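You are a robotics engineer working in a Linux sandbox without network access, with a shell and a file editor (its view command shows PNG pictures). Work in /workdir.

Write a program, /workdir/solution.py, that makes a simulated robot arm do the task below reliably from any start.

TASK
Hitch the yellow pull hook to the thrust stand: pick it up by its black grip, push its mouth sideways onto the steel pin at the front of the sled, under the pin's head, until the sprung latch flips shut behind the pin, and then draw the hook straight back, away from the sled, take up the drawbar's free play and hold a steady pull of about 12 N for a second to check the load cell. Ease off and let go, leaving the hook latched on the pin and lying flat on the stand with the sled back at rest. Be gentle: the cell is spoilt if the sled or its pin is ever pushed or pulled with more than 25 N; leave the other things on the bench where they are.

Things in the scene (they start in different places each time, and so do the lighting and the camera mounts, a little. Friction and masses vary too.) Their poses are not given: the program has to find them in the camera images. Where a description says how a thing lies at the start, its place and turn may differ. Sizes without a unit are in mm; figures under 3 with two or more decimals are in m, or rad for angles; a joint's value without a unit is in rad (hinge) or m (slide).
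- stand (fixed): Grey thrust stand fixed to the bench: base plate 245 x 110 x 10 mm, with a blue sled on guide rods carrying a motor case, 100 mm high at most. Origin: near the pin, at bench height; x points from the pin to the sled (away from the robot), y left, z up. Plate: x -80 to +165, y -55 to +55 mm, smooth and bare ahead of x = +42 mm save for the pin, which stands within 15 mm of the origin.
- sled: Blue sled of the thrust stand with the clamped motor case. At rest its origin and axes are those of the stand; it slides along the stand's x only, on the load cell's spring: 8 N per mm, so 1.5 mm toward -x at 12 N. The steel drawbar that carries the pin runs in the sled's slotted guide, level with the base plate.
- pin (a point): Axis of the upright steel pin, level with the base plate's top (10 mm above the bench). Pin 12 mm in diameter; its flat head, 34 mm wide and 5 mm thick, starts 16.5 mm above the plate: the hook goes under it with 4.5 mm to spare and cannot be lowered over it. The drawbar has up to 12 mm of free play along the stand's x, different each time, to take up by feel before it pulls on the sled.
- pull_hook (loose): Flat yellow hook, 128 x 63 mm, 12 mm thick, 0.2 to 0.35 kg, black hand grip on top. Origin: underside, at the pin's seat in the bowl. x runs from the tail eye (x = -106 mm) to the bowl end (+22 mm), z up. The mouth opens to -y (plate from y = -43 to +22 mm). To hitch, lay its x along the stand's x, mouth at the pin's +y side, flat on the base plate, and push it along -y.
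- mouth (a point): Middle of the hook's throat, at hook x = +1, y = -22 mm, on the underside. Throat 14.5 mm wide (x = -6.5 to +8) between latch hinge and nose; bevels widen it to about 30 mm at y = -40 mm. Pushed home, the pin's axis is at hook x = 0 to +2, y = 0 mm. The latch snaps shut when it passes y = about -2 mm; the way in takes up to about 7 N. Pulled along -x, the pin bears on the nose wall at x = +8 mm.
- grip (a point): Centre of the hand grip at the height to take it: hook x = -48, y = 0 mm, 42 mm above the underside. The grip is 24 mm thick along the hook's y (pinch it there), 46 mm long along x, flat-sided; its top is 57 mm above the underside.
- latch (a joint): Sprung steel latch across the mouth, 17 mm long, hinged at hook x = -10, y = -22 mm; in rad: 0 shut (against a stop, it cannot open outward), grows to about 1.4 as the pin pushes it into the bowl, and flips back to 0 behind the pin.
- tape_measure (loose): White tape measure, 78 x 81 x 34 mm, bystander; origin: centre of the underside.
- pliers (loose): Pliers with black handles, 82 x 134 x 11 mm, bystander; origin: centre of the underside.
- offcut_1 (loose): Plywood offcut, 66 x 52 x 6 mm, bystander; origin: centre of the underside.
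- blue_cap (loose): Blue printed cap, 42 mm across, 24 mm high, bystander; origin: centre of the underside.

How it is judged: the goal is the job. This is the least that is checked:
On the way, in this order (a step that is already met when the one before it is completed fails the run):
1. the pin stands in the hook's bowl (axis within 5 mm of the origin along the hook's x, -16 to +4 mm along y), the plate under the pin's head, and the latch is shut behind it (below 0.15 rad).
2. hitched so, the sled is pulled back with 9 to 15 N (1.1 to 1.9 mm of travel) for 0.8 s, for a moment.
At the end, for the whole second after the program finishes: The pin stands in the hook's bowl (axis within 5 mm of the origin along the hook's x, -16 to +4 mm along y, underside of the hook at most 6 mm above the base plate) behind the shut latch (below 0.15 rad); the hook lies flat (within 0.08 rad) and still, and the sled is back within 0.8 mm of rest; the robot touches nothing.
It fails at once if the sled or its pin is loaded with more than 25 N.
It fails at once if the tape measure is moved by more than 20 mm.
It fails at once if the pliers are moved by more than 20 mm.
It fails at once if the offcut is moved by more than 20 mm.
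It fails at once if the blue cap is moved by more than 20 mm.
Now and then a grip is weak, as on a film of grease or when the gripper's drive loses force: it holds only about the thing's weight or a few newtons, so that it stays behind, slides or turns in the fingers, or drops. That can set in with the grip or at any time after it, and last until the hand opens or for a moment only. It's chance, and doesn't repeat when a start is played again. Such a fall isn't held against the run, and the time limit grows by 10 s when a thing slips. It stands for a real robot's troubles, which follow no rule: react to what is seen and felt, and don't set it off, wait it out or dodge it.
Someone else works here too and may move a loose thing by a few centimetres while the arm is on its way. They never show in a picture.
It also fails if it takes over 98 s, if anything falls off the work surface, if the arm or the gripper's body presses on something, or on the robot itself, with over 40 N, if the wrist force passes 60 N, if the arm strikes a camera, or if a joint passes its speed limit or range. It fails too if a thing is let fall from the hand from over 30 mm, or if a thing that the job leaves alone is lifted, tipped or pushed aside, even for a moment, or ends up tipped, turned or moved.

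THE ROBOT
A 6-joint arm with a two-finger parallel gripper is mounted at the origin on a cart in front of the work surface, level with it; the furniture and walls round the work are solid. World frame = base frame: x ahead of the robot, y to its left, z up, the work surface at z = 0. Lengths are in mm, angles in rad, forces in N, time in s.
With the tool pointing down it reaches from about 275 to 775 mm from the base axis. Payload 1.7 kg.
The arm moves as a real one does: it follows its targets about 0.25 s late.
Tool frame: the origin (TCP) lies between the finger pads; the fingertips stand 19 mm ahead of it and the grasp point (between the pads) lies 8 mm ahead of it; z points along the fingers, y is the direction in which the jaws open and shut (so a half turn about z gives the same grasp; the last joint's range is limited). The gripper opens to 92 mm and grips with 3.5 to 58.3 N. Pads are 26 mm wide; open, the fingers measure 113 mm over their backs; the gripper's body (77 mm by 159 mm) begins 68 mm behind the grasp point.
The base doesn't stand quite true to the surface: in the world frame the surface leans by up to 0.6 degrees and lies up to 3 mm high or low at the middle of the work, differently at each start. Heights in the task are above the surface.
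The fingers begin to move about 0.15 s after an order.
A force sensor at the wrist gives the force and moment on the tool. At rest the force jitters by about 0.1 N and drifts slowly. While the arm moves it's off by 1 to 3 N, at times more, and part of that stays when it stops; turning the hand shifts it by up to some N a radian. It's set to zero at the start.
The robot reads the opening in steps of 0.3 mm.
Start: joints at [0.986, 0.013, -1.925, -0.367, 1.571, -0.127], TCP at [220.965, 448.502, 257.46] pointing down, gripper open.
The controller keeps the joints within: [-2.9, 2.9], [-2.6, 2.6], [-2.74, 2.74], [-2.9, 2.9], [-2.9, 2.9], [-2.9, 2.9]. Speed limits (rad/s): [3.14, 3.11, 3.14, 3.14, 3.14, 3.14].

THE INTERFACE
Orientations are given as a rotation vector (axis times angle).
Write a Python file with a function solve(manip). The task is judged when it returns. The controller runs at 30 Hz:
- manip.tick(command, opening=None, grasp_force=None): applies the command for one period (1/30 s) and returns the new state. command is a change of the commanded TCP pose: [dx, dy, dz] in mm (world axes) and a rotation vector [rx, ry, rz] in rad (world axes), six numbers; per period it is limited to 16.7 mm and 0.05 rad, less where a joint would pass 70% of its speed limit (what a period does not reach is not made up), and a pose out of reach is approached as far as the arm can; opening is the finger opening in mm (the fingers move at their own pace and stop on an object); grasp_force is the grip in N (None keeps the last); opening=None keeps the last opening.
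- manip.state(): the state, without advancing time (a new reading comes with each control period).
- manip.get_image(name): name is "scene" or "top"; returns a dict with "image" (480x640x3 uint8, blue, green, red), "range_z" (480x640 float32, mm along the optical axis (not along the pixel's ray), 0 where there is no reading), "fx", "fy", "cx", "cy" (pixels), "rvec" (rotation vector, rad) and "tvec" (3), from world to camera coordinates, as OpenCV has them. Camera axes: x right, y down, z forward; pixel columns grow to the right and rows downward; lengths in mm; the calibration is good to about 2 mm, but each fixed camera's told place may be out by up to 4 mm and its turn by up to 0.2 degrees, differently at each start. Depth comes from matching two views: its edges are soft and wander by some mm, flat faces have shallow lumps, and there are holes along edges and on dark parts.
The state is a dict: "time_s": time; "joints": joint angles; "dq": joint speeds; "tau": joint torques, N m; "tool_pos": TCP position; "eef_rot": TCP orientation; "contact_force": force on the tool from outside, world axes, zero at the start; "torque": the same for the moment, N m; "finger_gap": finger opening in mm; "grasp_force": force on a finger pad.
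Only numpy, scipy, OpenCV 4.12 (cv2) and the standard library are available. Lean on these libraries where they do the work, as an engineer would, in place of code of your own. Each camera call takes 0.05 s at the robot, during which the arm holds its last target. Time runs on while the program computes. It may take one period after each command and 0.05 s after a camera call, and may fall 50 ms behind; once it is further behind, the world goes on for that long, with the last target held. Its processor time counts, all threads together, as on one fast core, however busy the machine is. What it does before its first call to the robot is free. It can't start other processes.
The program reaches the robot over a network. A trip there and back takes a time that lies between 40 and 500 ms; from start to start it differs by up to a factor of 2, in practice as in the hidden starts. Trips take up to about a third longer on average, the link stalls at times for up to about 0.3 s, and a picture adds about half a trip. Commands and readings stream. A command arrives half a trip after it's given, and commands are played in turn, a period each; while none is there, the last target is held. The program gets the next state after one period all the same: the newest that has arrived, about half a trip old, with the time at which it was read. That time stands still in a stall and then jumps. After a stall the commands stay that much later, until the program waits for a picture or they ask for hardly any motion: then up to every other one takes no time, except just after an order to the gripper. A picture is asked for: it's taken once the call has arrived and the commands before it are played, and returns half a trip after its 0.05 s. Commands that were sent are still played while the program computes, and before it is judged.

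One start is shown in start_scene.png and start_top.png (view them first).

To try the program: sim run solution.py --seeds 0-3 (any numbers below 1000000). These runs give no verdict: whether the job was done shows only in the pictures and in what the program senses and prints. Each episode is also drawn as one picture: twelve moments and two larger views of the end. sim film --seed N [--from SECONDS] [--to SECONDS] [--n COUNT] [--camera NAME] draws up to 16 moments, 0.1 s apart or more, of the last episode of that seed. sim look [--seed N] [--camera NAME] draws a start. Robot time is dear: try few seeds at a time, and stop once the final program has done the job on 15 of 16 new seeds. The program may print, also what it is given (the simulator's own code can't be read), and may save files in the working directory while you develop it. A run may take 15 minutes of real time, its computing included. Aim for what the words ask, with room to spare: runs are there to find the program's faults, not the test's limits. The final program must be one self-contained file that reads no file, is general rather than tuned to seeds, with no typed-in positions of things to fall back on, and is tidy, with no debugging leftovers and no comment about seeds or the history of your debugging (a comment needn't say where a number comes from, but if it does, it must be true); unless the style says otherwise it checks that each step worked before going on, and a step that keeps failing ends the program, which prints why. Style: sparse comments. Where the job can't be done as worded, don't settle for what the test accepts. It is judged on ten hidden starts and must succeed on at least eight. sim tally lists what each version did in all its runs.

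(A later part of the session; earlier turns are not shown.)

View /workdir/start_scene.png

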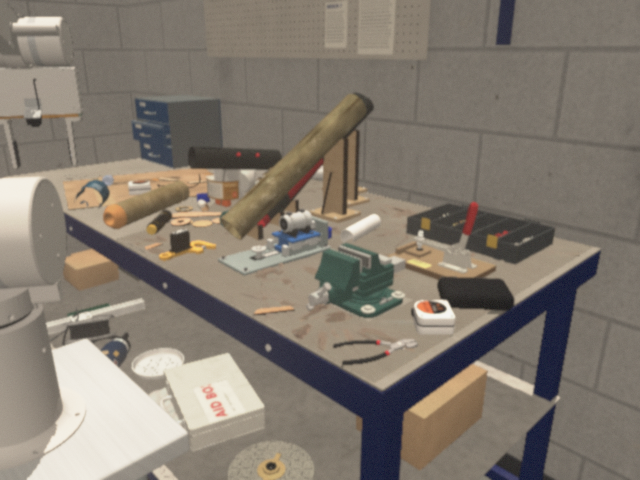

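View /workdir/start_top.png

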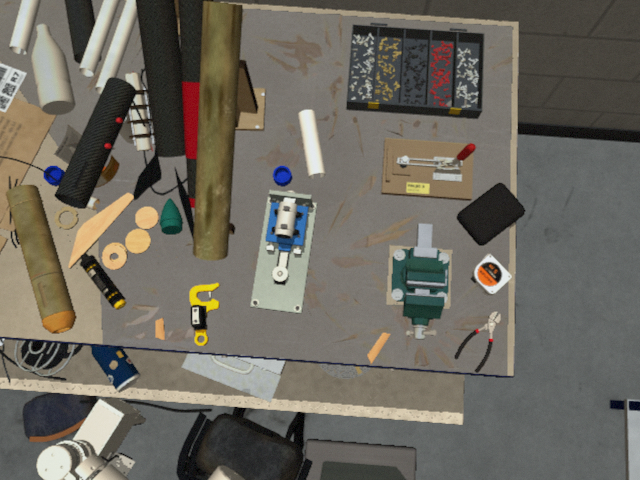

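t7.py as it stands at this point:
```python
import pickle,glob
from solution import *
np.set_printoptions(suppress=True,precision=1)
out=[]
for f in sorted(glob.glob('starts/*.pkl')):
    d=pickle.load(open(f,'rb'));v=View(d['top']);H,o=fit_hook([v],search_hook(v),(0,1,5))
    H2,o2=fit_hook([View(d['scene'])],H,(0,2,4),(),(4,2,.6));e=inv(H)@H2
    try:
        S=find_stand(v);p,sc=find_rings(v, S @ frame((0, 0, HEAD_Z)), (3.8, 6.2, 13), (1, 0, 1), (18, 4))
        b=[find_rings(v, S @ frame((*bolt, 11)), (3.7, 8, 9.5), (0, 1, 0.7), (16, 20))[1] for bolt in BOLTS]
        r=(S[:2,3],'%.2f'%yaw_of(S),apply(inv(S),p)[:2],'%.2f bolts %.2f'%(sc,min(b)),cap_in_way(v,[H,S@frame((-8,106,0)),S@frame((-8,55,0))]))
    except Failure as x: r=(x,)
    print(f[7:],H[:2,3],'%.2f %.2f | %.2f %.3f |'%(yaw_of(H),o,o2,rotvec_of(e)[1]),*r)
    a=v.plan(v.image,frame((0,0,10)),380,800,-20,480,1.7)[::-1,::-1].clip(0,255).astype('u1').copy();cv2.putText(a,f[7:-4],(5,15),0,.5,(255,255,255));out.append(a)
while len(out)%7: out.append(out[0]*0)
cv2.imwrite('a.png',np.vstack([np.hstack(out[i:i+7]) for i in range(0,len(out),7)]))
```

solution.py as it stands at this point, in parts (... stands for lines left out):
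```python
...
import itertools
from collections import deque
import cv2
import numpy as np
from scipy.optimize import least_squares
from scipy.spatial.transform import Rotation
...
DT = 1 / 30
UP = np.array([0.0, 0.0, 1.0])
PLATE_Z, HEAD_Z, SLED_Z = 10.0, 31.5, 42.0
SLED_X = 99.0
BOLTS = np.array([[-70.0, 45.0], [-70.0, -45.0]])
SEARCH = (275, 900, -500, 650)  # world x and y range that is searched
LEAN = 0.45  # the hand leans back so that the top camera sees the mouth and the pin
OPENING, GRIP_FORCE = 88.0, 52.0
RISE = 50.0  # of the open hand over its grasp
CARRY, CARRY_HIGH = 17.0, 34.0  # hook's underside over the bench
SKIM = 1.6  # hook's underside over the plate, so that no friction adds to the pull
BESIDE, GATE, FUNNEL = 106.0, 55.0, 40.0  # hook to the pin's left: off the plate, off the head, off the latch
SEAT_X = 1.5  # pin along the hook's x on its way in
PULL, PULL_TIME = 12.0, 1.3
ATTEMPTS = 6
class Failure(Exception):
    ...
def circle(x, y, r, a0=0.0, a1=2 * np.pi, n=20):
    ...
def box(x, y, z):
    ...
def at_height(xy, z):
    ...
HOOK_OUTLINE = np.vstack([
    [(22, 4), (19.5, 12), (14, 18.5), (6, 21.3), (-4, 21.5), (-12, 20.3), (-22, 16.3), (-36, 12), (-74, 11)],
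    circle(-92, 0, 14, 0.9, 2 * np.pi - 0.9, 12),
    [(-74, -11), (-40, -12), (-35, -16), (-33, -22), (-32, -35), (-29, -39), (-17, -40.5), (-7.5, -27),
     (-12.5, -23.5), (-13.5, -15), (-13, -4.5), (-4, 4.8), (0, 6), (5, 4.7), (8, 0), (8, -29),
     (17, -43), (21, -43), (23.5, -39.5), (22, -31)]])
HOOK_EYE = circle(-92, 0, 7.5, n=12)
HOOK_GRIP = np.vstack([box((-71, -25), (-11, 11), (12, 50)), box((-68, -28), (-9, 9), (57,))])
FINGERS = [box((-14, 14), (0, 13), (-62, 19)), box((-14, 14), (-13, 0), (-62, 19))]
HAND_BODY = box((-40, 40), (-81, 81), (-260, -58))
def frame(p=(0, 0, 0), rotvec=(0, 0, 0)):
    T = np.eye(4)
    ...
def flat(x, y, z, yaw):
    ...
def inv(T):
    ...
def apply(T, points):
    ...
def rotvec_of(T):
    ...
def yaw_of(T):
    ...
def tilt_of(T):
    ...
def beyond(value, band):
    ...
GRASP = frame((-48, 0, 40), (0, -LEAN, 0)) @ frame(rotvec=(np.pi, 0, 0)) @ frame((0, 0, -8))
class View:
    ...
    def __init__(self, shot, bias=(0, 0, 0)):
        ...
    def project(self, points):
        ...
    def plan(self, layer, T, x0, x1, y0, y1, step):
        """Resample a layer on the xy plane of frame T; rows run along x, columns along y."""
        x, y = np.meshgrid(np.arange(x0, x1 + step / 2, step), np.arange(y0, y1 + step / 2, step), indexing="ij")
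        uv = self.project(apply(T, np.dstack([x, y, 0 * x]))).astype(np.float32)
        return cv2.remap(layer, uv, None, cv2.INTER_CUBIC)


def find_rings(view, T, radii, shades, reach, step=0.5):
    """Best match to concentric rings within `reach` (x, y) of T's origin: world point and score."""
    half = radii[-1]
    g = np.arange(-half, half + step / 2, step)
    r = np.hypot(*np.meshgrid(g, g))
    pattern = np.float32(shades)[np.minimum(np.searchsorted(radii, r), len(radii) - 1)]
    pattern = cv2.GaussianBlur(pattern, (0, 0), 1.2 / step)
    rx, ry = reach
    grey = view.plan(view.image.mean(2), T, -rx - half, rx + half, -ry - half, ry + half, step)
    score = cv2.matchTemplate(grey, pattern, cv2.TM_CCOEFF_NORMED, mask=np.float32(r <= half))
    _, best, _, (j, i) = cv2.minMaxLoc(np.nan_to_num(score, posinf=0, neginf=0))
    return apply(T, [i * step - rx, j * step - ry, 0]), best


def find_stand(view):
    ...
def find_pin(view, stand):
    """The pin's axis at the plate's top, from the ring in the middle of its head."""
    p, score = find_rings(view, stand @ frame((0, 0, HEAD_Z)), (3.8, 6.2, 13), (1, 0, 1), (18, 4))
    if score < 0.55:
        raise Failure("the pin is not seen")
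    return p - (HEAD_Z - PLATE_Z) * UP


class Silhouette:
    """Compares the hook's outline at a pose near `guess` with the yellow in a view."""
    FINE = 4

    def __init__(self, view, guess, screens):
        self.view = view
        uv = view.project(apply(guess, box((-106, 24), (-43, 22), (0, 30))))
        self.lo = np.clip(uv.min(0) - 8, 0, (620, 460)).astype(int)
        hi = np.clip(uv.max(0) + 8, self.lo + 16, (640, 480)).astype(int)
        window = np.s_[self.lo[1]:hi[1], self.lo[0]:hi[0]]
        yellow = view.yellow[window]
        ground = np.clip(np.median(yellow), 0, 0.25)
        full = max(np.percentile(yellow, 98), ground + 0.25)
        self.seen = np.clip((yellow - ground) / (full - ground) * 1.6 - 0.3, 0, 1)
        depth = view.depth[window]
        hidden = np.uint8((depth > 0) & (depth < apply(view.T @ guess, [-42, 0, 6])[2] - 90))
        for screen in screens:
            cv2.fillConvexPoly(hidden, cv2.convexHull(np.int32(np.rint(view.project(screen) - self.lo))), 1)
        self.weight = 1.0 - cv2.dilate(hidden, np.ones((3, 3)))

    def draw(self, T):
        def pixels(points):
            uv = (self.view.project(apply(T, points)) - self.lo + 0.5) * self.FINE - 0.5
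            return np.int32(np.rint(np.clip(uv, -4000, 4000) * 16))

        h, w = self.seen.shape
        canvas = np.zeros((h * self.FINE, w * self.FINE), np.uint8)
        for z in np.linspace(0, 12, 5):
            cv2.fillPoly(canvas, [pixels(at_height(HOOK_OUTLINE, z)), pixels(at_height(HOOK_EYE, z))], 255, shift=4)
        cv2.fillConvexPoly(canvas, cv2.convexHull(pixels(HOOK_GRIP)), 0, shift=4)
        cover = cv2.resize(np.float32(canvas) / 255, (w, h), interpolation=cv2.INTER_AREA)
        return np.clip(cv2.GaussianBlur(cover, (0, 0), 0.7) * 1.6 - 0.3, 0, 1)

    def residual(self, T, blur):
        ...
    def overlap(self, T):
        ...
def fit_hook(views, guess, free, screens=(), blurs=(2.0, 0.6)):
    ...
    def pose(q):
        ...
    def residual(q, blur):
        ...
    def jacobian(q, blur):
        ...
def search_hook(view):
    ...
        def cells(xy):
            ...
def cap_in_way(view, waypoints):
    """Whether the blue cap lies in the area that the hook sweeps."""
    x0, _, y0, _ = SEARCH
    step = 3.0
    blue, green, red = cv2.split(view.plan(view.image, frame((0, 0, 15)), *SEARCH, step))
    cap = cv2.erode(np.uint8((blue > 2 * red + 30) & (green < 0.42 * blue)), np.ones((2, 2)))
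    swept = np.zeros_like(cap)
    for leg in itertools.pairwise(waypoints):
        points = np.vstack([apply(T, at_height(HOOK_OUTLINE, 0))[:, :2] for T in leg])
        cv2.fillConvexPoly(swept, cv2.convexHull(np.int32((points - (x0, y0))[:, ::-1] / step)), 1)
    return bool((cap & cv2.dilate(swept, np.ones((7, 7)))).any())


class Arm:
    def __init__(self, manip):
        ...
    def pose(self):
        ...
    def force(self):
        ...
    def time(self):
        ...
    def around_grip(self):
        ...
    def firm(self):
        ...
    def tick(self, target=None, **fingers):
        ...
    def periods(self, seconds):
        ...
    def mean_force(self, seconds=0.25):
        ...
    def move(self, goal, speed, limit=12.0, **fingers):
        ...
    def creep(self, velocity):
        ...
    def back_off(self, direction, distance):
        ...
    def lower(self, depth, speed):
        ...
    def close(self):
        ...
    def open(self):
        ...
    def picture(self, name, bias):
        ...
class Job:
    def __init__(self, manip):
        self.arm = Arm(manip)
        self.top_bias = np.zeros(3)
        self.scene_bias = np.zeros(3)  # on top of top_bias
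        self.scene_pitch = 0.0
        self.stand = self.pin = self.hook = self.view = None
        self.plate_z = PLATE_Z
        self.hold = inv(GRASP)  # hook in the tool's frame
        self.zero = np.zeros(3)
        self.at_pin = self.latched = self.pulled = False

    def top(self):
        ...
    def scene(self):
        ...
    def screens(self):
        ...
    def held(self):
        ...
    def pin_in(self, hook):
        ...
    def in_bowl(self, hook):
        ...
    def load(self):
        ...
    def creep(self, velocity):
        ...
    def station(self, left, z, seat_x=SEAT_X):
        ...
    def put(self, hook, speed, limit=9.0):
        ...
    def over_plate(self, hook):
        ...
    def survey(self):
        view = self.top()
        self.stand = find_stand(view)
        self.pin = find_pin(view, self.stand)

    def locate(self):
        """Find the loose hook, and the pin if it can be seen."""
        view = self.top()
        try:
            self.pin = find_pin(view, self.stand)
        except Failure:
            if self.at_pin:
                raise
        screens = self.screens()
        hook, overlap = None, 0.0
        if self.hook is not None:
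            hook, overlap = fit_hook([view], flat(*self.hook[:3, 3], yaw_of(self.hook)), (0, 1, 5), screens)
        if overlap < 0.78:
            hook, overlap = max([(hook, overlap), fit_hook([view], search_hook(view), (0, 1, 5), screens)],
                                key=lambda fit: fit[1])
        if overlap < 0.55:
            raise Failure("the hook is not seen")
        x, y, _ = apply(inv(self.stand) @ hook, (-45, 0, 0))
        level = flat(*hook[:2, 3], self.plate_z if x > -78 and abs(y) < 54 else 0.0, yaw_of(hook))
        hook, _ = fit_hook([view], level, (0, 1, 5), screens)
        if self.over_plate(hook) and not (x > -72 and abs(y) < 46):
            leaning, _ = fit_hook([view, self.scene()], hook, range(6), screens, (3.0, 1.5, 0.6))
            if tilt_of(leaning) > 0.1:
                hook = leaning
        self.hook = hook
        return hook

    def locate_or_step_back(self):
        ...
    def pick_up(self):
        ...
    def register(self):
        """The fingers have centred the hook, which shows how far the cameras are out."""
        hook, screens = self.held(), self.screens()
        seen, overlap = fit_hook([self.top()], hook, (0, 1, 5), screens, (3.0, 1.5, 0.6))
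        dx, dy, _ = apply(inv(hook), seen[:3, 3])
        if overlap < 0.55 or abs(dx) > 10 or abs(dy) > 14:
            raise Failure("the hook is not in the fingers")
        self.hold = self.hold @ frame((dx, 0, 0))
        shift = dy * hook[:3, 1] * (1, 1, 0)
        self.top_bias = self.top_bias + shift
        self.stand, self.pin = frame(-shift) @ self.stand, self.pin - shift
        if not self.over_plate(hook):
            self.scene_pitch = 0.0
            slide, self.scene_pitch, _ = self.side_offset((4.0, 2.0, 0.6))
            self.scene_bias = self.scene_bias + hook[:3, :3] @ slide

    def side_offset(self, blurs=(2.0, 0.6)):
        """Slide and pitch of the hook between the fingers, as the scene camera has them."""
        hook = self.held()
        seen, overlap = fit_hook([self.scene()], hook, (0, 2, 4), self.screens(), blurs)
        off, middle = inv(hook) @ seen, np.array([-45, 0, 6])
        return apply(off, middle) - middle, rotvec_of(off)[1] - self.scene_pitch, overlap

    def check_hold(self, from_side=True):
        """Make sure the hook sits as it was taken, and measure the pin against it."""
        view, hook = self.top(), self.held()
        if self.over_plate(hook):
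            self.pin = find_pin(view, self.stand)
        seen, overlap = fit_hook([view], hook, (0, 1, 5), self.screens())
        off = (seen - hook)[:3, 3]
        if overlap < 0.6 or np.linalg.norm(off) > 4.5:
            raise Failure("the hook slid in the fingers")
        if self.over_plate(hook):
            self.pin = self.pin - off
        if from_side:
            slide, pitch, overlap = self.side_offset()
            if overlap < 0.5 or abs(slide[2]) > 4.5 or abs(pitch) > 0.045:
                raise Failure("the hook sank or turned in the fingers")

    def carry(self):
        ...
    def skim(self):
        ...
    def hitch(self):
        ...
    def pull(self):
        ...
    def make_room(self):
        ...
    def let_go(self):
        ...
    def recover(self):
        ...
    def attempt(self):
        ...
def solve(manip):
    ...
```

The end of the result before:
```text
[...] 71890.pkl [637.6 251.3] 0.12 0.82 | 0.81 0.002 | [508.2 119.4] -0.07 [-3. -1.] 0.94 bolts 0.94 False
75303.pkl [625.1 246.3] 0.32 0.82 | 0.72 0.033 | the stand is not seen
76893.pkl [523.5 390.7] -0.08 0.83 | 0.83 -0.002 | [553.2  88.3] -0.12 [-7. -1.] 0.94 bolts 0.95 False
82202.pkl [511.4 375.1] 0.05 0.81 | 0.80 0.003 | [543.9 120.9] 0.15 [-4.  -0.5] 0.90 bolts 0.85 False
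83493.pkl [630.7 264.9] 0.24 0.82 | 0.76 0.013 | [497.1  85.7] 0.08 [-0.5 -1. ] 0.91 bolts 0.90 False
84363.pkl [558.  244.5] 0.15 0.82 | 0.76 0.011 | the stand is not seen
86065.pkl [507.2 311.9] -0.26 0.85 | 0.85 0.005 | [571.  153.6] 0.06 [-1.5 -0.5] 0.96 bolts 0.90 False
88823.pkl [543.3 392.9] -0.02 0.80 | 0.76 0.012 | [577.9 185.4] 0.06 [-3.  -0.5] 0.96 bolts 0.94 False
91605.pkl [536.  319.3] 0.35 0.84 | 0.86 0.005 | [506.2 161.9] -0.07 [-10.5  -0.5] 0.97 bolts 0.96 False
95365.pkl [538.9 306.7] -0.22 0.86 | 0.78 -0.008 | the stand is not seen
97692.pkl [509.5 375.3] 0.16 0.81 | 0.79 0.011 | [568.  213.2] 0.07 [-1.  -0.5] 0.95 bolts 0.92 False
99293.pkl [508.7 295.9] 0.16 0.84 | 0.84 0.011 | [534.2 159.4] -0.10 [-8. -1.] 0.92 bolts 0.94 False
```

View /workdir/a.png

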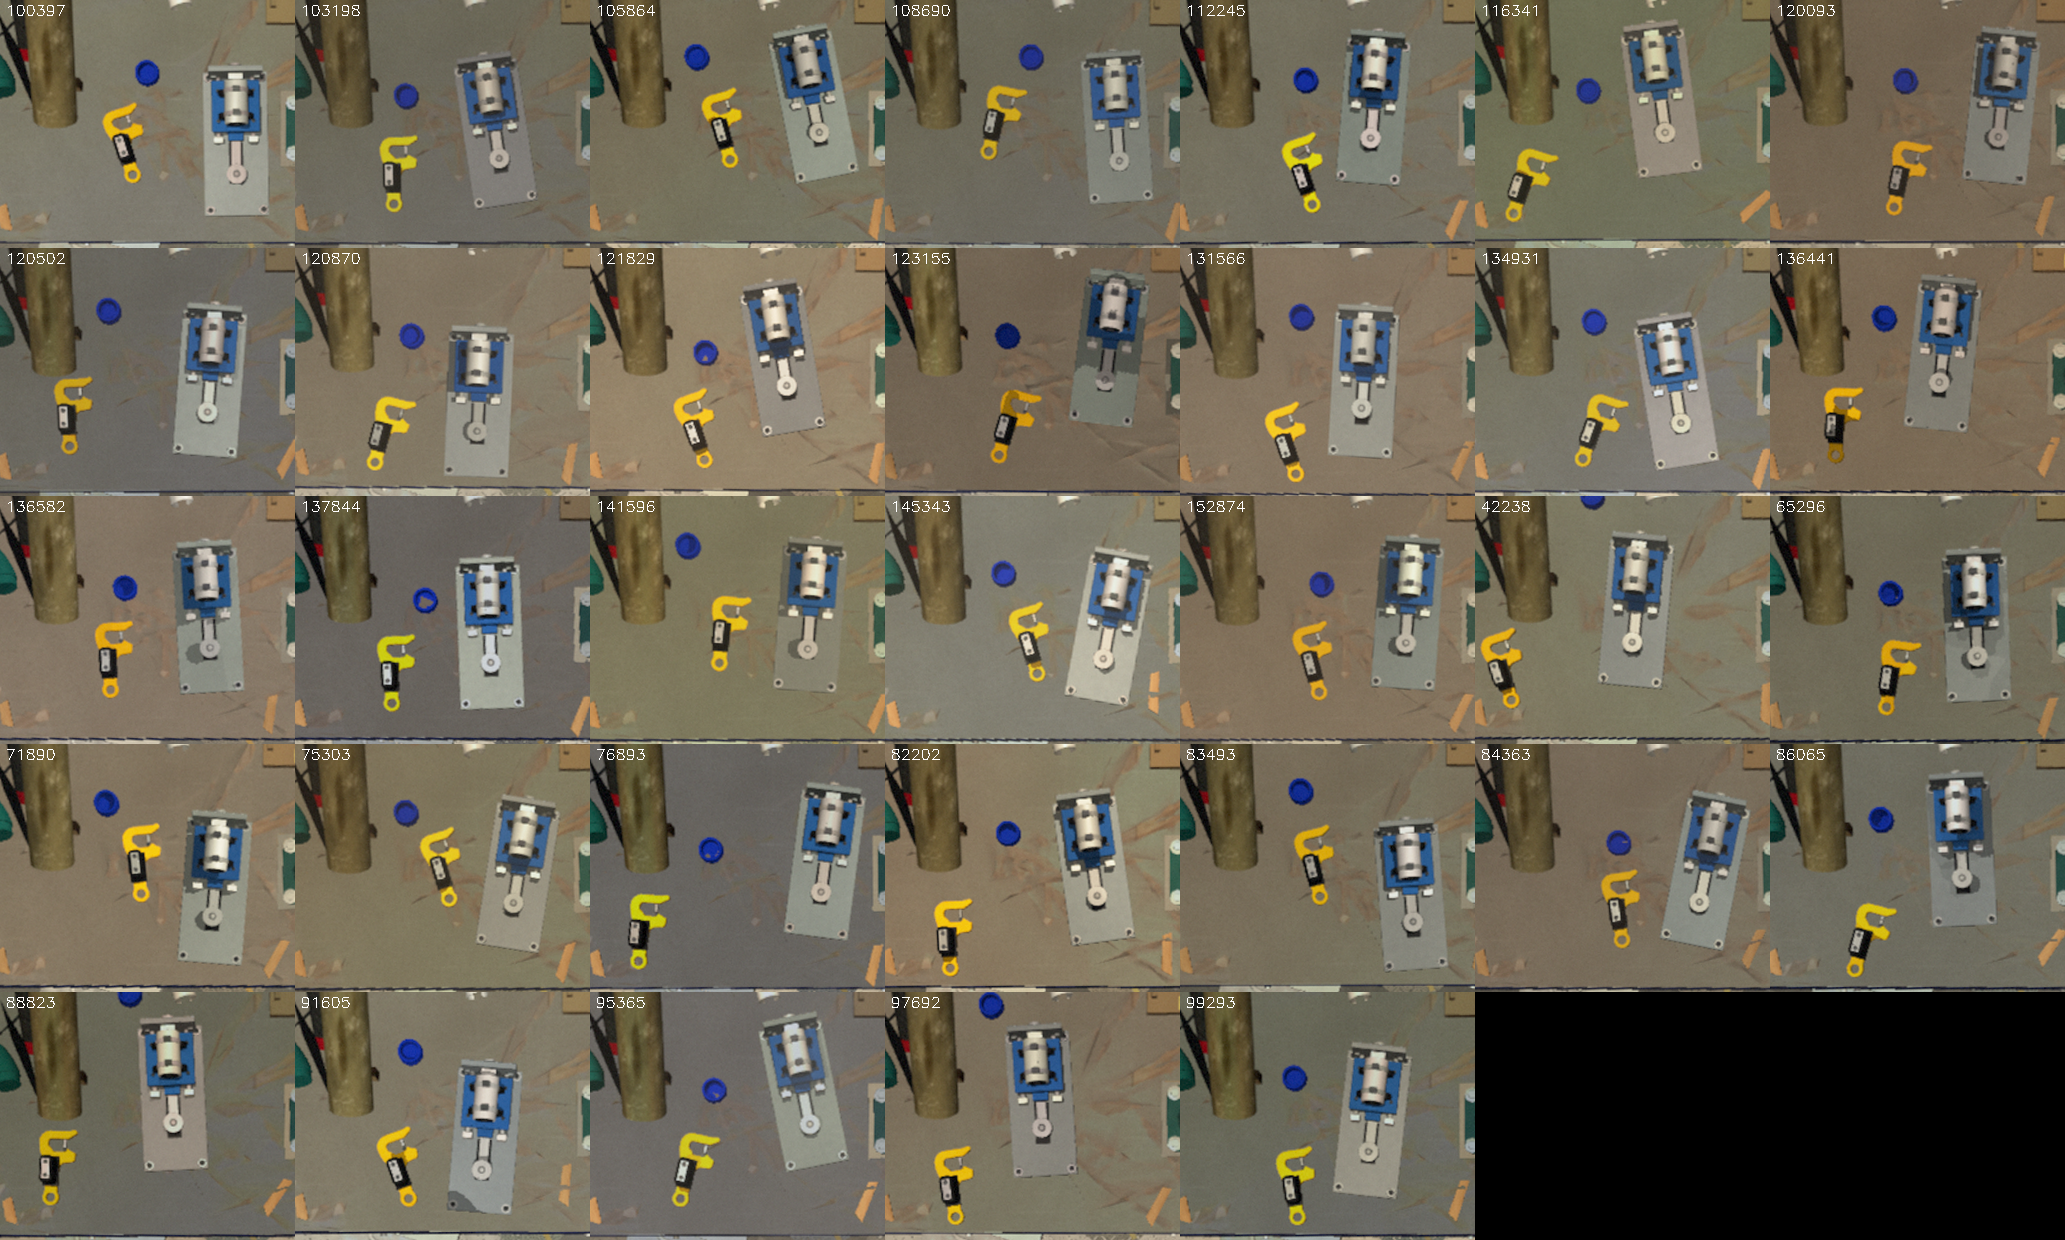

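```bash
cd /workdir; cp solution.py v1.py; python3 - <<'E'
s=open('solution.py').read()
def R(a,b):
    global s
    assert s.count(a)==1,a
    s=s.replace(a,b)
a=s.index("def find_rings");b=s.index("class Silhouette")
s=s[:a]+'''def find_ring(view, T, inner, outer, reach, step=0.5):
    """Best match to a dark ring within `reach` (x, y) of T's origin: world point and score."""
    half = outer + 4
    g = np.arange(-half, half + step / 2, step)
    r = np.hypot(*np.meshgrid(g, g))
    pattern = cv2.GaussianBlur(np.float32((r < inner) | (r > outer)), (0, 0), 1.2 / step)
    rx, ry = reach
    grey = view.plan(view.image.mean(2), T, -rx - half, rx + half, -ry - half, ry + half, step) + 20
    # Dividing by the closing keeps narrow dark marks and drops the edges of shadows.
    width = int((7 if inner else 2 * outer + 5) / step) | 1
    grey /= cv2.morphologyEx(grey, cv2.MORPH_CLOSE, cv2.getStructuringElement(cv2.MORPH_ELLIPSE, (width, width)))
    score = cv2.matchTemplate(grey, pattern, cv2.TM_CCOEFF_NORMED, mask=np.float32(r <= half))
    _, best, _, (j, i) = cv2.minMaxLoc(np.nan_to_num(score, posinf=0, neginf=0))
    return apply(T, [i * step - rx, j * step - ry, 0]), best


def blueness(view, z, step):
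    """Map of the searched area at height z."""
    blue, green, red = cv2.split(view.plan(view.image, frame((0, 0, z)), *SEARCH, step))
    return np.minimum(blue - red, 2 * (blue - green)) / (blue + 25)


def sled_guesses(view):
    """Stand frames that would account for a blue patch of the sled's size."""
    x0, _, y0, _ = SEARCH
    step = 1.5
    blue = blueness(view, SLED_Z, step)
    for level in (0.3, 0.2, 0.42):
        mask = cv2.morphologyEx(np.uint8(blue > level), cv2.MORPH_OPEN, np.ones((3, 3)))
        mask = cv2.morphologyEx(mask, cv2.MORPH_CLOSE, np.ones((7, 7)))
        for outline in cv2.findContours(mask, cv2.RETR_EXTERNAL, cv2.CHAIN_APPROX_SIMPLE)[0]:
            (j, i), size, angle = cv2.minAreaRect(outline)
            if 65 < min(size) * step <= max(size) * step < 125:
                for quarter in range(4):
                    sled = flat(x0 + i * step, y0 + j * step, 0, quarter * np.pi / 2 - np.radians(angle))
                    if sled[:2, 0] @ sled[:2, 3] > 0:
                        yield sled @ frame((-SLED_X, 0, 0))


def find_stand(view):
    """The stand's frame, from the blue sled and the two front bolts."""
    for guess in sled_guesses(view):
        (a, sa), (b, sb) = [find_ring(view, guess @ frame((*bolt, PLATE_Z + 1)), 0, 3.7, (16, 20)) for bolt in BOLTS]
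        middle = (a + b)[:2] / 2
        axis = apply(guess, (SLED_X, 0, 0))[:2] - middle
        square = abs(axis @ (a - b)[:2]) < 0.05 * 90 * np.linalg.norm(axis)
        if min(sa, sb) > 0.6 and abs(np.linalg.norm(a - b) - 90) < 4 and square:
            return flat(*middle, 0, np.arctan2(axis[1], axis[0])) @ frame((-BOLTS[0, 0], 0, 0))
    raise Failure("the stand is not seen")


def find_pin(view, stand):
    """The pin's axis at the plate's top, from the ring in the middle of its head; None if not seen."""
    p, score = find_ring(view, stand @ frame((0, 0, HEAD_Z)), 3.8, 6.2, (16, 3))
    return p - (HEAD_Z - PLATE_Z) * UP if score > 0.5 else None


'''+s[b:]
R('''    blue, green, red = cv2.split(view.plan(view.image, frame((0, 0, 15)), *SEARCH, step))
    cap = cv2.erode(np.uint8((blue > 2 * red + 30) & (green < 0.42 * blue)), np.ones((2, 2)))
''','''    cap = cv2.morphologyEx(np.uint8(blueness(view, 15, step) > 0.3), cv2.MORPH_OPEN, np.ones((3, 3)))
''')
R('''        hidden = np.uint8((depth > 0) & (depth < apply(view.T @ guess, [-42, 0, 6])[2] - 90))
''','''        rays = (np.mgrid[window].transpose(1, 2, 0)[..., ::-1] - view.c) / view.f
        height = apply(inv(view.T), np.dstack([rays * depth[..., None], depth]))[..., 2] - guess[2, 3]
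        in_front = depth < apply(view.T @ guess, [-42, 0, 6])[2] - 90
        hidden = np.uint8((depth > 0) & (in_front | (height > 50)))
''')
R('''        self.stand = find_stand(view)
        self.pin = find_pin(view, self.stand)
''','''        stand = find_stand(view)
        self.pin = find_pin(view, stand)
        if self.pin is None:
            raise Failure("the pin is not seen")
        self.stand = stand
''')
R('''        try:
            self.pin = find_pin(view, self.stand)
        except Failure:
            if self.at_pin:
                raise
''','''        pin = find_pin(view, self.stand)
        if pin is not None:
            self.pin = pin
        elif self.at_pin:
            raise Failure("the pin is not seen")
''')
R('''        if self.over_plate(hook):
            self.pin = find_pin(view, self.stand)
        seen''','''        pin = find_pin(view, self.stand)
        seen''')
R('''        if self.over_plate(hook):
            self.pin = self.pin - off
''','''        if pin is not None and np.linalg.norm(pin - hook[:3, 3]) < BESIDE + 10:
            self.pin = pin - off
''')
open('solution.py','w').write(s)
t=open('t7.py').read()
t=t.replace("find_rings(v, S @ frame((0, 0, HEAD_Z)), (3.8, 6.2, 13), (1, 0, 1), (18, 4))","find_ring(v, S @ frame((0, 0, HEAD_Z)), 3.8, 6.2, (16, 3))").replace("find_rings(v, S @ frame((*bolt, 11)), (3.7, 8, 9.5), (0, 1, 0.7), (16, 20))","find_ring(v, S @ frame((*bolt, 11)), 0,3.7, (16, 20))")
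t=t.replace("a=v.plan(v.image,frame((0,0,10)),380,800,-20,480,1.7)","a=v.plan(v.image,S@frame((0,0,10)),-90,180,-70,70,.7)").replace(".copy();",".copy();cv2.rectangle(a,(21,21),(179,371),(0,0,255));cv2.circle(a,tuple(np.int32(((70-apply(inv(S),p)[1])/.7,(180-3-apply(inv(S),p)[0])/.7))),24,(0,255,0));").replace("%7","%11").replace("i+7","i+11").replace(",7)])",",11)])")
open('t7.py','w').write(t)
E
python3 t7.py
cat > t8.py <<'E'
import pickle,glob
from solution import *
import v1
np.set_printoptions(suppress=True,precision=1,linewidth=220)
for f in glob.glob('data/e_*.pkl'):
    log,pics=pickle.load(open(f,'rb'));S=find_stand(View(pics[0][1][0]))
    for tag,p,s in pics[3:]:
        v=View(p[0]);q,sc=find_ring(v,S@frame((0,0,HEAD_Z)),3.8,6.2,(16,3));T=frame(s['tool_pos'],s['eef_rot']);g=T@inv(GRASP)
        scr=[apply(T,HAND_BODY),np.vstack([at_height(circle(*q[:2],17),z) for z in(26.5,31.5)])]
        if tag=='open':continue
        H,o=fit_hook([v],g,(0,1,5),scr);H0,o0=v1.fit_hook([v],g,(0,1,5),scr);w=View(p[1])
        A,a=fit_hook([w],H,(0,2,4),scr,(4,2,.6));B,b=v1.fit_hook([w],H,(0,2,4),scr,(4,2,.6))
        print(tag,apply(inv(S),q)[:2],(q-v1.find_pin(v,S))[:2],'%.2f'%sc,(H-H0)[:2,3],'%.2f %.2f'%(o,o0),(A-B)[:3,3],'%.3f %.2f'%(rotvec_of(inv(H)@A)[1],a))
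E
python3 t8.py
```

View /workdir/a.png

```text
100397.pkl [590.8 283.9] 0.32 0.84 | 0.76 0.003 | [514.1  78.4] 0.02 [-11.    0.5] 0.87 bolts 0.97 False
103198.pkl [545.6 315.2] 0.03 0.83 | 0.83 0.011 | [531.9 132.9] 0.15 [-3.5  0.5] 0.80 bolts 0.98 False
105864.pkl [617.7 268.9] 0.29 0.83 | 0.73 0.010 | [577.   92.1] 0.20 [-5.  -0.5] 0.94 bolts 0.98 False
108690.pkl [633.1 285.9] -0.20 0.82 | 0.80 -0.008 | [536.9  83.6] 0.07 [-12.   0.] 0.92 bolts 0.99 False
112245.pkl [540.5 285.4] 0.32 0.86 | 0.82 0.003 | [569.1 155.4] -0.08 [-6.  -0.5] 0.90 bolts 0.98 False
116341.pkl [525.5 386.7] -0.32 0.84 | 0.81 0.019 | [584.1 158.5] 0.13 [-12.   -0.5] 0.97 bolts 0.97 False
120093.pkl [538.9 251.4] -0.20 0.83 | 0.79 -0.016 | [570.7  92.4] -0.10 [-6.5 -0.5] 0.97 bolts 0.90 False
120502.pkl [556. 367.] 0.05 0.82 | 0.80 0.004 | [527.  127.1] -0.08 [-7.5 -0.5] 0.92 bolts 0.98 False
120870.pkl [525.8 321.6] -0.26 0.86 | 0.90 -0.008 | [492.  170.5] -0.04 [-5.  -0.5] 0.96 bolts 0.96 False
121829.pkl [526.7 316.7] 0.35 0.80 | 0.78 0.005 | [566.9 146.3] 0.17 [-3.5 -0. ] 0.88 bolts 0.97 False
123155.pkl [537.7 261.9] -0.28 0.84 | 0.85 0.003 | [582.4 104.7] -0.13 [-9.5  0. ] 0.82 bolts 0.97 False
131566.pkl [503.5 313.9] 0.33 0.85 | 0.86 0.009 | [525.6 170.7] -0.06 [0. 0.] 0.97 bolts 0.99 False
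134931.pkl [529.8 267.3] -0.33 0.86 | 0.73 -0.007 | [509.8 132. ] 0.16 [-9.5 -0.5] 0.86 bolts 0.98 False
136441.pkl [540.9 366.8] -0.03 0.78 | 0.81 -0.009 | [572.4 191.3] -0.11 [-4.  0.] 0.98 bolts 0.96 False
136582.pkl [562.9 297.6] 0.05 0.84 | 0.84 0.007 | [546.9 124.4] 0.05 [-7. -1.] 0.94 bolts 0.97 False
137844.pkl [540.2 319.7] 0.03 0.83 | 0.81 -0.005 | [519.1 147.7] 0.03 [-4.5  0. ] 0.92 bolts 0.98 False
141596.pkl [608.5 252. ] -0.10 0.85 | 0.82 -0.008 | [549.4 110.1] -0.08 [-12.   -0.5] 0.96 bolts 0.99 False
145343.pkl [587.  248.5] 0.30 0.83 | 0.67 0.008 | [531.2 107.4] -0.18 [-10.5   0.5] 0.89 bolts 0.96 False
152874.pkl [555.6 268.2] 0.27 0.84 | 0.80 0.002 | [553.   97.1] -0.08 [-5.  -0.5] 0.96 bolts 0.98 False
42238.pkl [541.  449.1] 0.33 0.80 | 0.79 0.020 | [557.3 210.6] -0.09 [-8.  0.] 0.73 bolts 0.94 False
65296.pkl [533.  270.3] -0.14 0.84 | 0.79 0.009 | [531.7 128.1] 0.03 [-6.  -0.5] 0.93 bolts 0.95 False
71890.pkl [637.6 251.2] 0.11 0.83 | 0.81 0.000 | [508.  118.9] -0.08 [-3.  -0.5] 0.95 bolts 0.98 False
75303.pkl [625.4 246.2] 0.31 0.82 | 0.72 0.043 | [532.4 108.5] -0.16 [-5.  0.] 0.87 bolts 0.99 False
76893.pkl [523.7 390.6] -0.08 0.83 | 0.83 -0.006 | [552.7  87.3] -0.13 [-6.5  0. ] 0.88 bolts 0.98 False
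82202.pkl [511.4 375.1] 0.05 0.81 | 0.80 0.003 | [543.6 120.4] 0.14 [-3.5 -0.5] 0.81 bolts 0.95 False
83493.pkl [630.8 264.7] 0.24 0.82 | 0.76 0.017 | [497.1  85.2] 0.08 [-0.5 -0.5] 0.84 bolts 0.97 False
84363.pkl [558.  244.6] 0.16 0.82 | 0.76 0.008 | [538.2  97.3] -0.19 [-9.  0.] 0.91 bolts 0.97 False
86065.pkl [507.2 311.9] -0.26 0.85 | 0.85 0.005 | [571.2 153. ] 0.06 [-1.5  0.5] 0.95 bolts 0.96 False
88823.pkl [543.3 392.9] -0.02 0.80 | 0.75 0.016 | [577.7 185. ] 0.05 [-2.5  0. ] 0.96 bolts 0.97 False
91605.pkl [536.  319.3] 0.35 0.84 | 0.86 0.010 | [506.1 161.2] -0.08 [-10.5  -0. ] 0.98 bolts 0.98 False
95365.pkl [538.9 306.7] -0.22 0.86 | 0.78 -0.001 | [583.5 109.2] 0.20 [-11.   0.] 0.96 bolts 0.98 False
97692.pkl [509.3 375.3] 0.16 0.81 | 0.78 0.006 | [568.1 212.4] 0.06 [-1.   0.5] 0.94 bolts 0.99 False
99293.pkl [508.7 295.9] 0.16 0.84 | 0.84 0.011 | [534.1 158.7] -0.11 [-8.  0.] 0.91 bolts 0.98 False
close [-7.5  0.5] [0.1 0.5] 0.94 [0. 0.] 0.89 0.89 [0. 0. 0.] 0.003 0.82
lift [-7.5  0.5] [0.1 0.5] 0.96 [-0.2  0. ] 0.89 0.89 [0. 0. 0.] 0.002 0.87
carry [-7.5  0.5] [0. 0.] 0.95 [ 0.1 -0.1] 0.91 0.91 [0. 0. 0.] -0.003 0.87
up [-7.5  0.5] [0.1 0.5] 0.96 [0.3 0.2] 0.90 0.90 [0. 0. 0.] -0.006 0.88
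in1 [-7.5  0.5] [0.1 0.5] 0.96 [0. 0.] 0.92 0.92 [0. 0. 0.] 0.009 0.89
in2 [-6.5 -0. ] [0. 0.] 0.95 [-0.   0.1] 0.92 0.90 [0. 0. 0.] 0.003 0.89
back [-6.5  0.5] [0.1 0.5] 0.96 [0.1 0.1] 0.91 0.90 [0. 0. 0.] 0.010 0.89
pull [-13.5   0. ] [-0.5  0.1] 0.95 [-0.  0.] 0.91 0.90 [0. 0. 0.] 0.000 0.88
close [-11.   -0.5] [0. 0.] 0.94 [0. 0.] 0.90 0.90 [0. 0. 0.] 0.004 0.85
lift [-11.   -0.5] [0. 0.] 0.93 [ 0.1 -0.2] 0.91 0.91 [0. 0. 0.] 0.006 0.89
carry [-11.   -0.5] [0. 0.] 0.95 [0. 0.] 0.91 0.91 [0. 0. 0.] 0.002 0.90
up [-11.   -0.5] [0. 0.] 0.95 [0.1 0.3] 0.91 0.91 [0. 0. 0.] 0.002 0.90
in1 [-11.   -0.5] [0. 0.] 0.94 [0.1 0. ] 0.93 0.93 [0. 0. 0.] 0.004 0.89
in2 [-9.5 -0. ] [0. 0.] 0.94 [0. 0.] 0.90 0.90 [0. 0. 0.] 0.018 0.91
back [-9.5 -0. ] [0. 0.] 0.94 [-0.   0.1] 0.90 0.90 [0. 0. 0.] 0.014 0.91
pull [-13.   -0.5] [0. 0.] 0.97 [ 0.4 -0.2] 0.91 0.91 [-0.  -0.   0.1] 0.013 0.91
```

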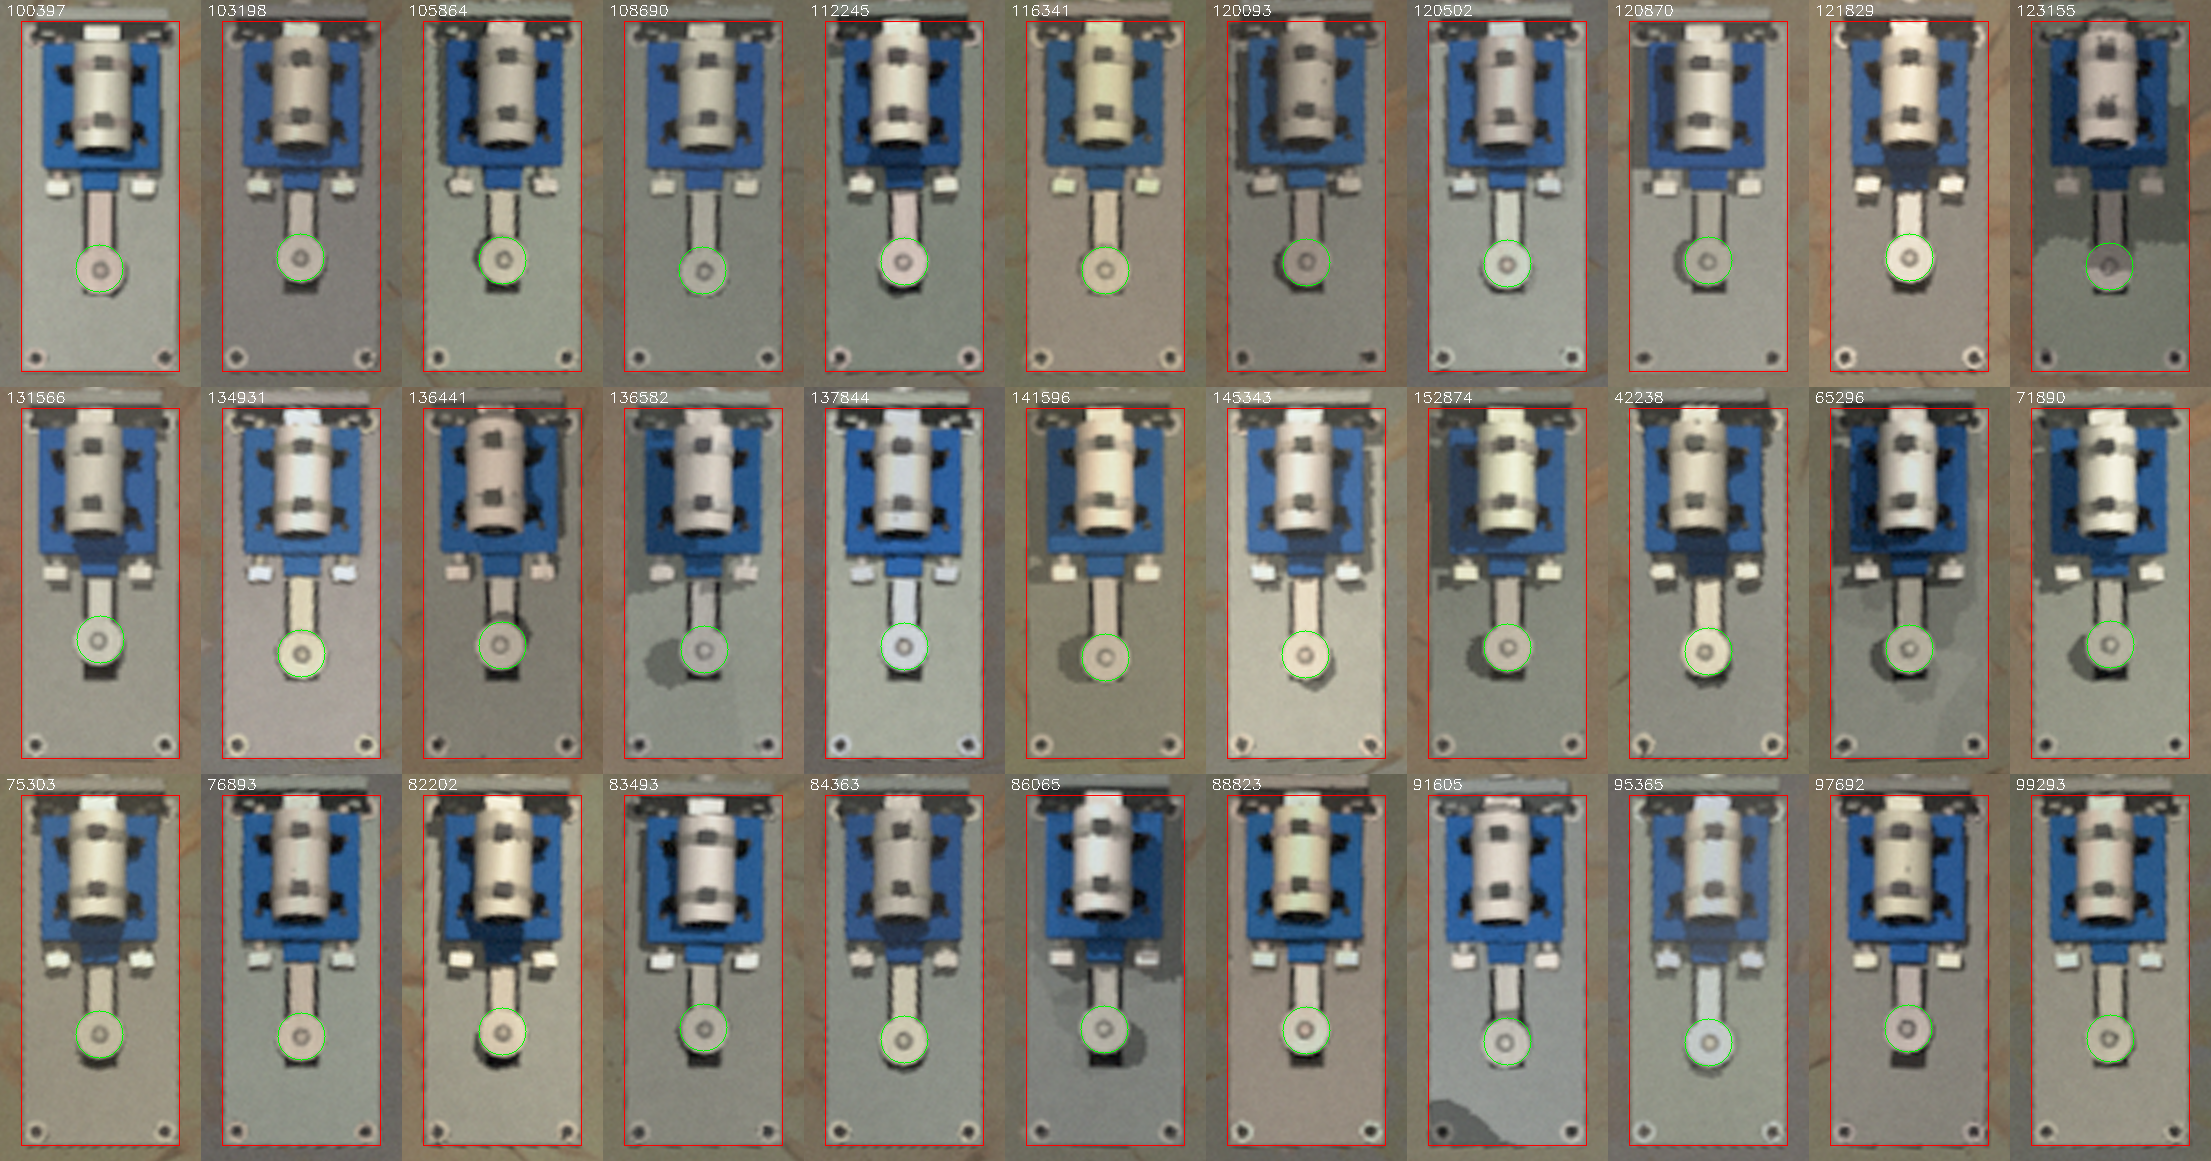

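```bash
cd /workdir; cat > t9.py <<'E'
import pickle,glob
from solution import *
out=[]
for n in (75303,145343,134931,105864,42238,116341,88823,83493):
    d=pickle.load(open(f'starts/{n}.pkl','rb'));v=View(d['top']);H,o=fit_hook([v],search_hook(v),(0,1,5))
    w=View(d['scene']);T,o2=fit_hook([w],H,(0,2,4),(),(4,2,.6));s=Silhouette(w,T,());h,k=s.seen.shape
    a=w.image[s.lo[1]:s.lo[1]+h,s.lo[0]:s.lo[0]+k];b=np.dstack([(1-s.weight)*120,s.seen*255,s.draw(T)*255]);y=w.yellow[s.lo[1]:s.lo[1]+h,s.lo[0]:s.lo[0]+k]
    o=np.zeros((170,100,3),'u1');c=np.vstack([a,b,np.dstack([y*400]*3).clip(0,255)])[:170,:100];o[:c.shape[0],:c.shape[1]]=c
    out.append(cv2.resize(o,None,fx=4,fy=4,interpolation=cv2.INTER_NEAREST))
cv2.imwrite('a.png',np.vstack([np.hstack(out[:4]),np.hstack(out[4:])]))
E
python3 t9.py
```

View /workdir/a.png

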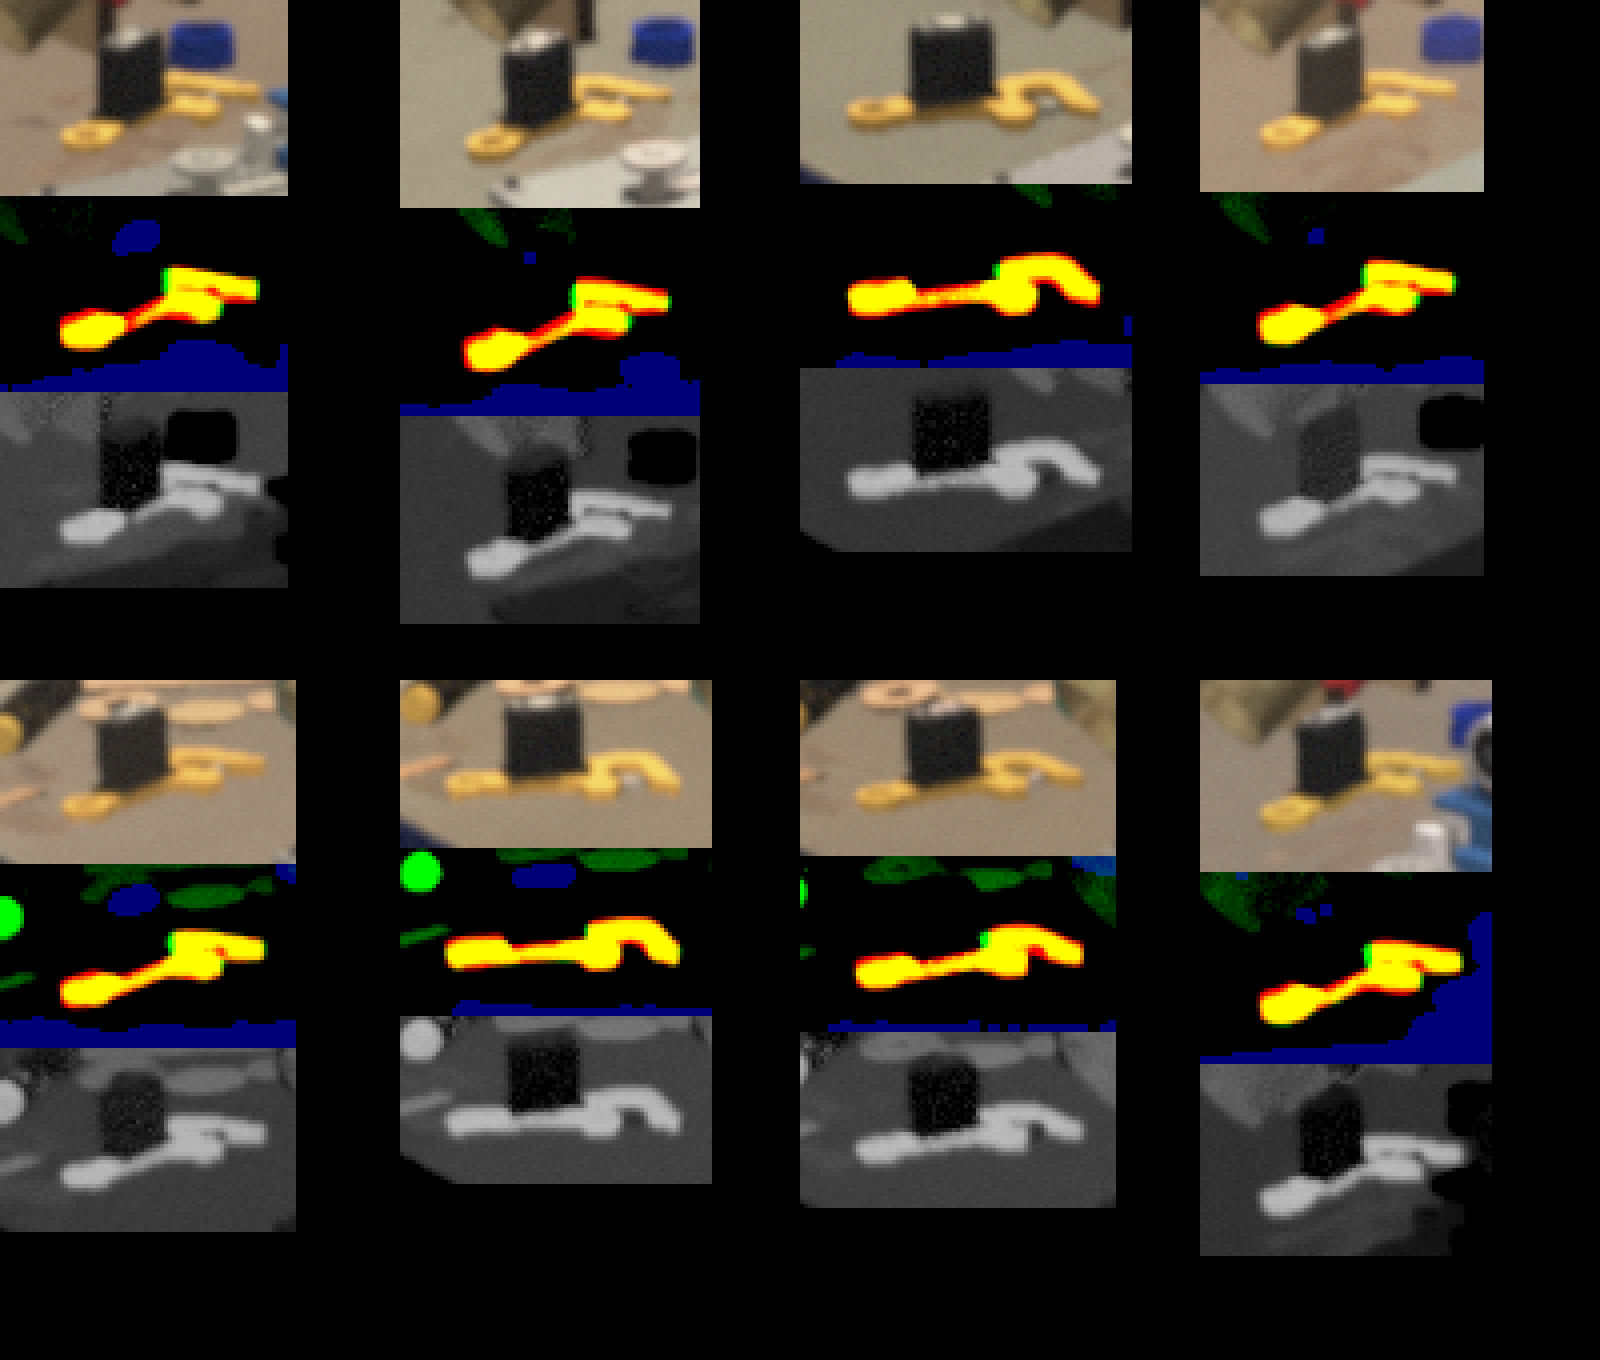

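```bash
cd /workdir; cat > t10.py <<'E'
import pickle,glob,numpy as np
src=open('solution.py').read()
D=[pickle.load(open(f,'rb')) for f in sorted(glob.glob('starts/*.pkl'))]
G=None
for z in('0, 12','1.5, 11','2.5, 11','3.5, 11'):
    m={};exec(src.replace('np.linspace(0, 12, 5)','np.linspace(%s, 4)'%z),m);V=m['View'];r=[]
    G=G or [m['search_hook'](V(d['top'])) for d in D]
    for d,g in zip(D,G):
        H,o=m['fit_hook']([V(d['top'])],g,(0,1,5));T,o2=m['fit_hook']([V(d['scene'])],H,(0,2,4),(),(4,2,.6));r.append([o,o2,m['rotvec_of'](np.linalg.inv(H)@T)[1]])
    r=np.array(r);print(z,r.mean(0).round(3),r.min(0).round(3),r.max(0).round(3),r.std(0).round(4))
E
python3 t10.py
```

```text
0, 12 [0.831 0.8   0.005] [ 0.783  0.668 -0.017] [0.862 0.901 0.028] [0.0187 0.0468 0.0103]
1.5, 11 [ 0.85   0.852 -0.004] [ 0.801  0.728 -0.023] [0.876 0.912 0.023] [0.0173 0.0379 0.0098]
2.5, 11 [ 0.857  0.861 -0.006] [ 0.812  0.76  -0.021] [0.888 0.91  0.018] [0.0173 0.0294 0.0093]
3.5, 11 [ 0.866  0.854 -0.007] [ 0.828  0.791 -0.022] [0.894 0.888 0.016] [0.0151 0.0231 0.0087]
```

```bash
cd /workdir; python3 - <<'E'
s=open('solution.py').read()
def R(a,b):
    global s
    assert s.count(a)==1,a
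    s=s.replace(a,b)
R("        for z in np.linspace(0, 12, 5):\n","        for z in np.linspace(2.5, 11, 4):  # the shaded edges of the flanks do not show yellow\n")
R("        self.scene_pitch = 0.0\n        self.stand =","        self.stand =")
R("""            self.scene_pitch = 0.0
            slide, self.scene_pitch, _ =""","""            slide, _, _ =""")
R("rotvec_of(off)[1] - self.scene_pitch","rotvec_of(off)[1]")
R("abs(slide[2]) > 4.5 or abs(pitch) > 0.045","abs(slide[2]) > 5 or abs(pitch) > 0.05")
open('solution.py','w').write(s)
E
ls -tr starts | awk '{print NR+198, $0}' | egrep '42238|120502|108690|123155|83493|71890|75303'
cat > cap2.py <<'E'
def solve(manip): print('ID',int(manip.get_image('top')['tvec'][0]*1000))
E
sim run cap2.py --seeds 200-231 | egrep '^seed.*ran|ID' | paste - - | egrep '42238|120502|108690|123155|83493|71890|75303'
```

```text
203 83493.pkl
205 123155.pkl
213 120502.pkl
221 108690.pkl
223 71890.pkl
224 75303.pkl
228 42238.pkl
seed 202: ran (1.48 s)	    ID 83493
seed 205: ran (1.47 s)	    ID 123155
seed 213: ran (1.49 s)	    ID 120502
seed 221: ran (1.48 s)	    ID 108690
seed 223: ran (1.49 s)	    ID 71890
seed 224: ran (1.49 s)	    ID 75303
seed 228: ran (1.5 s)	    ID 42238
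```

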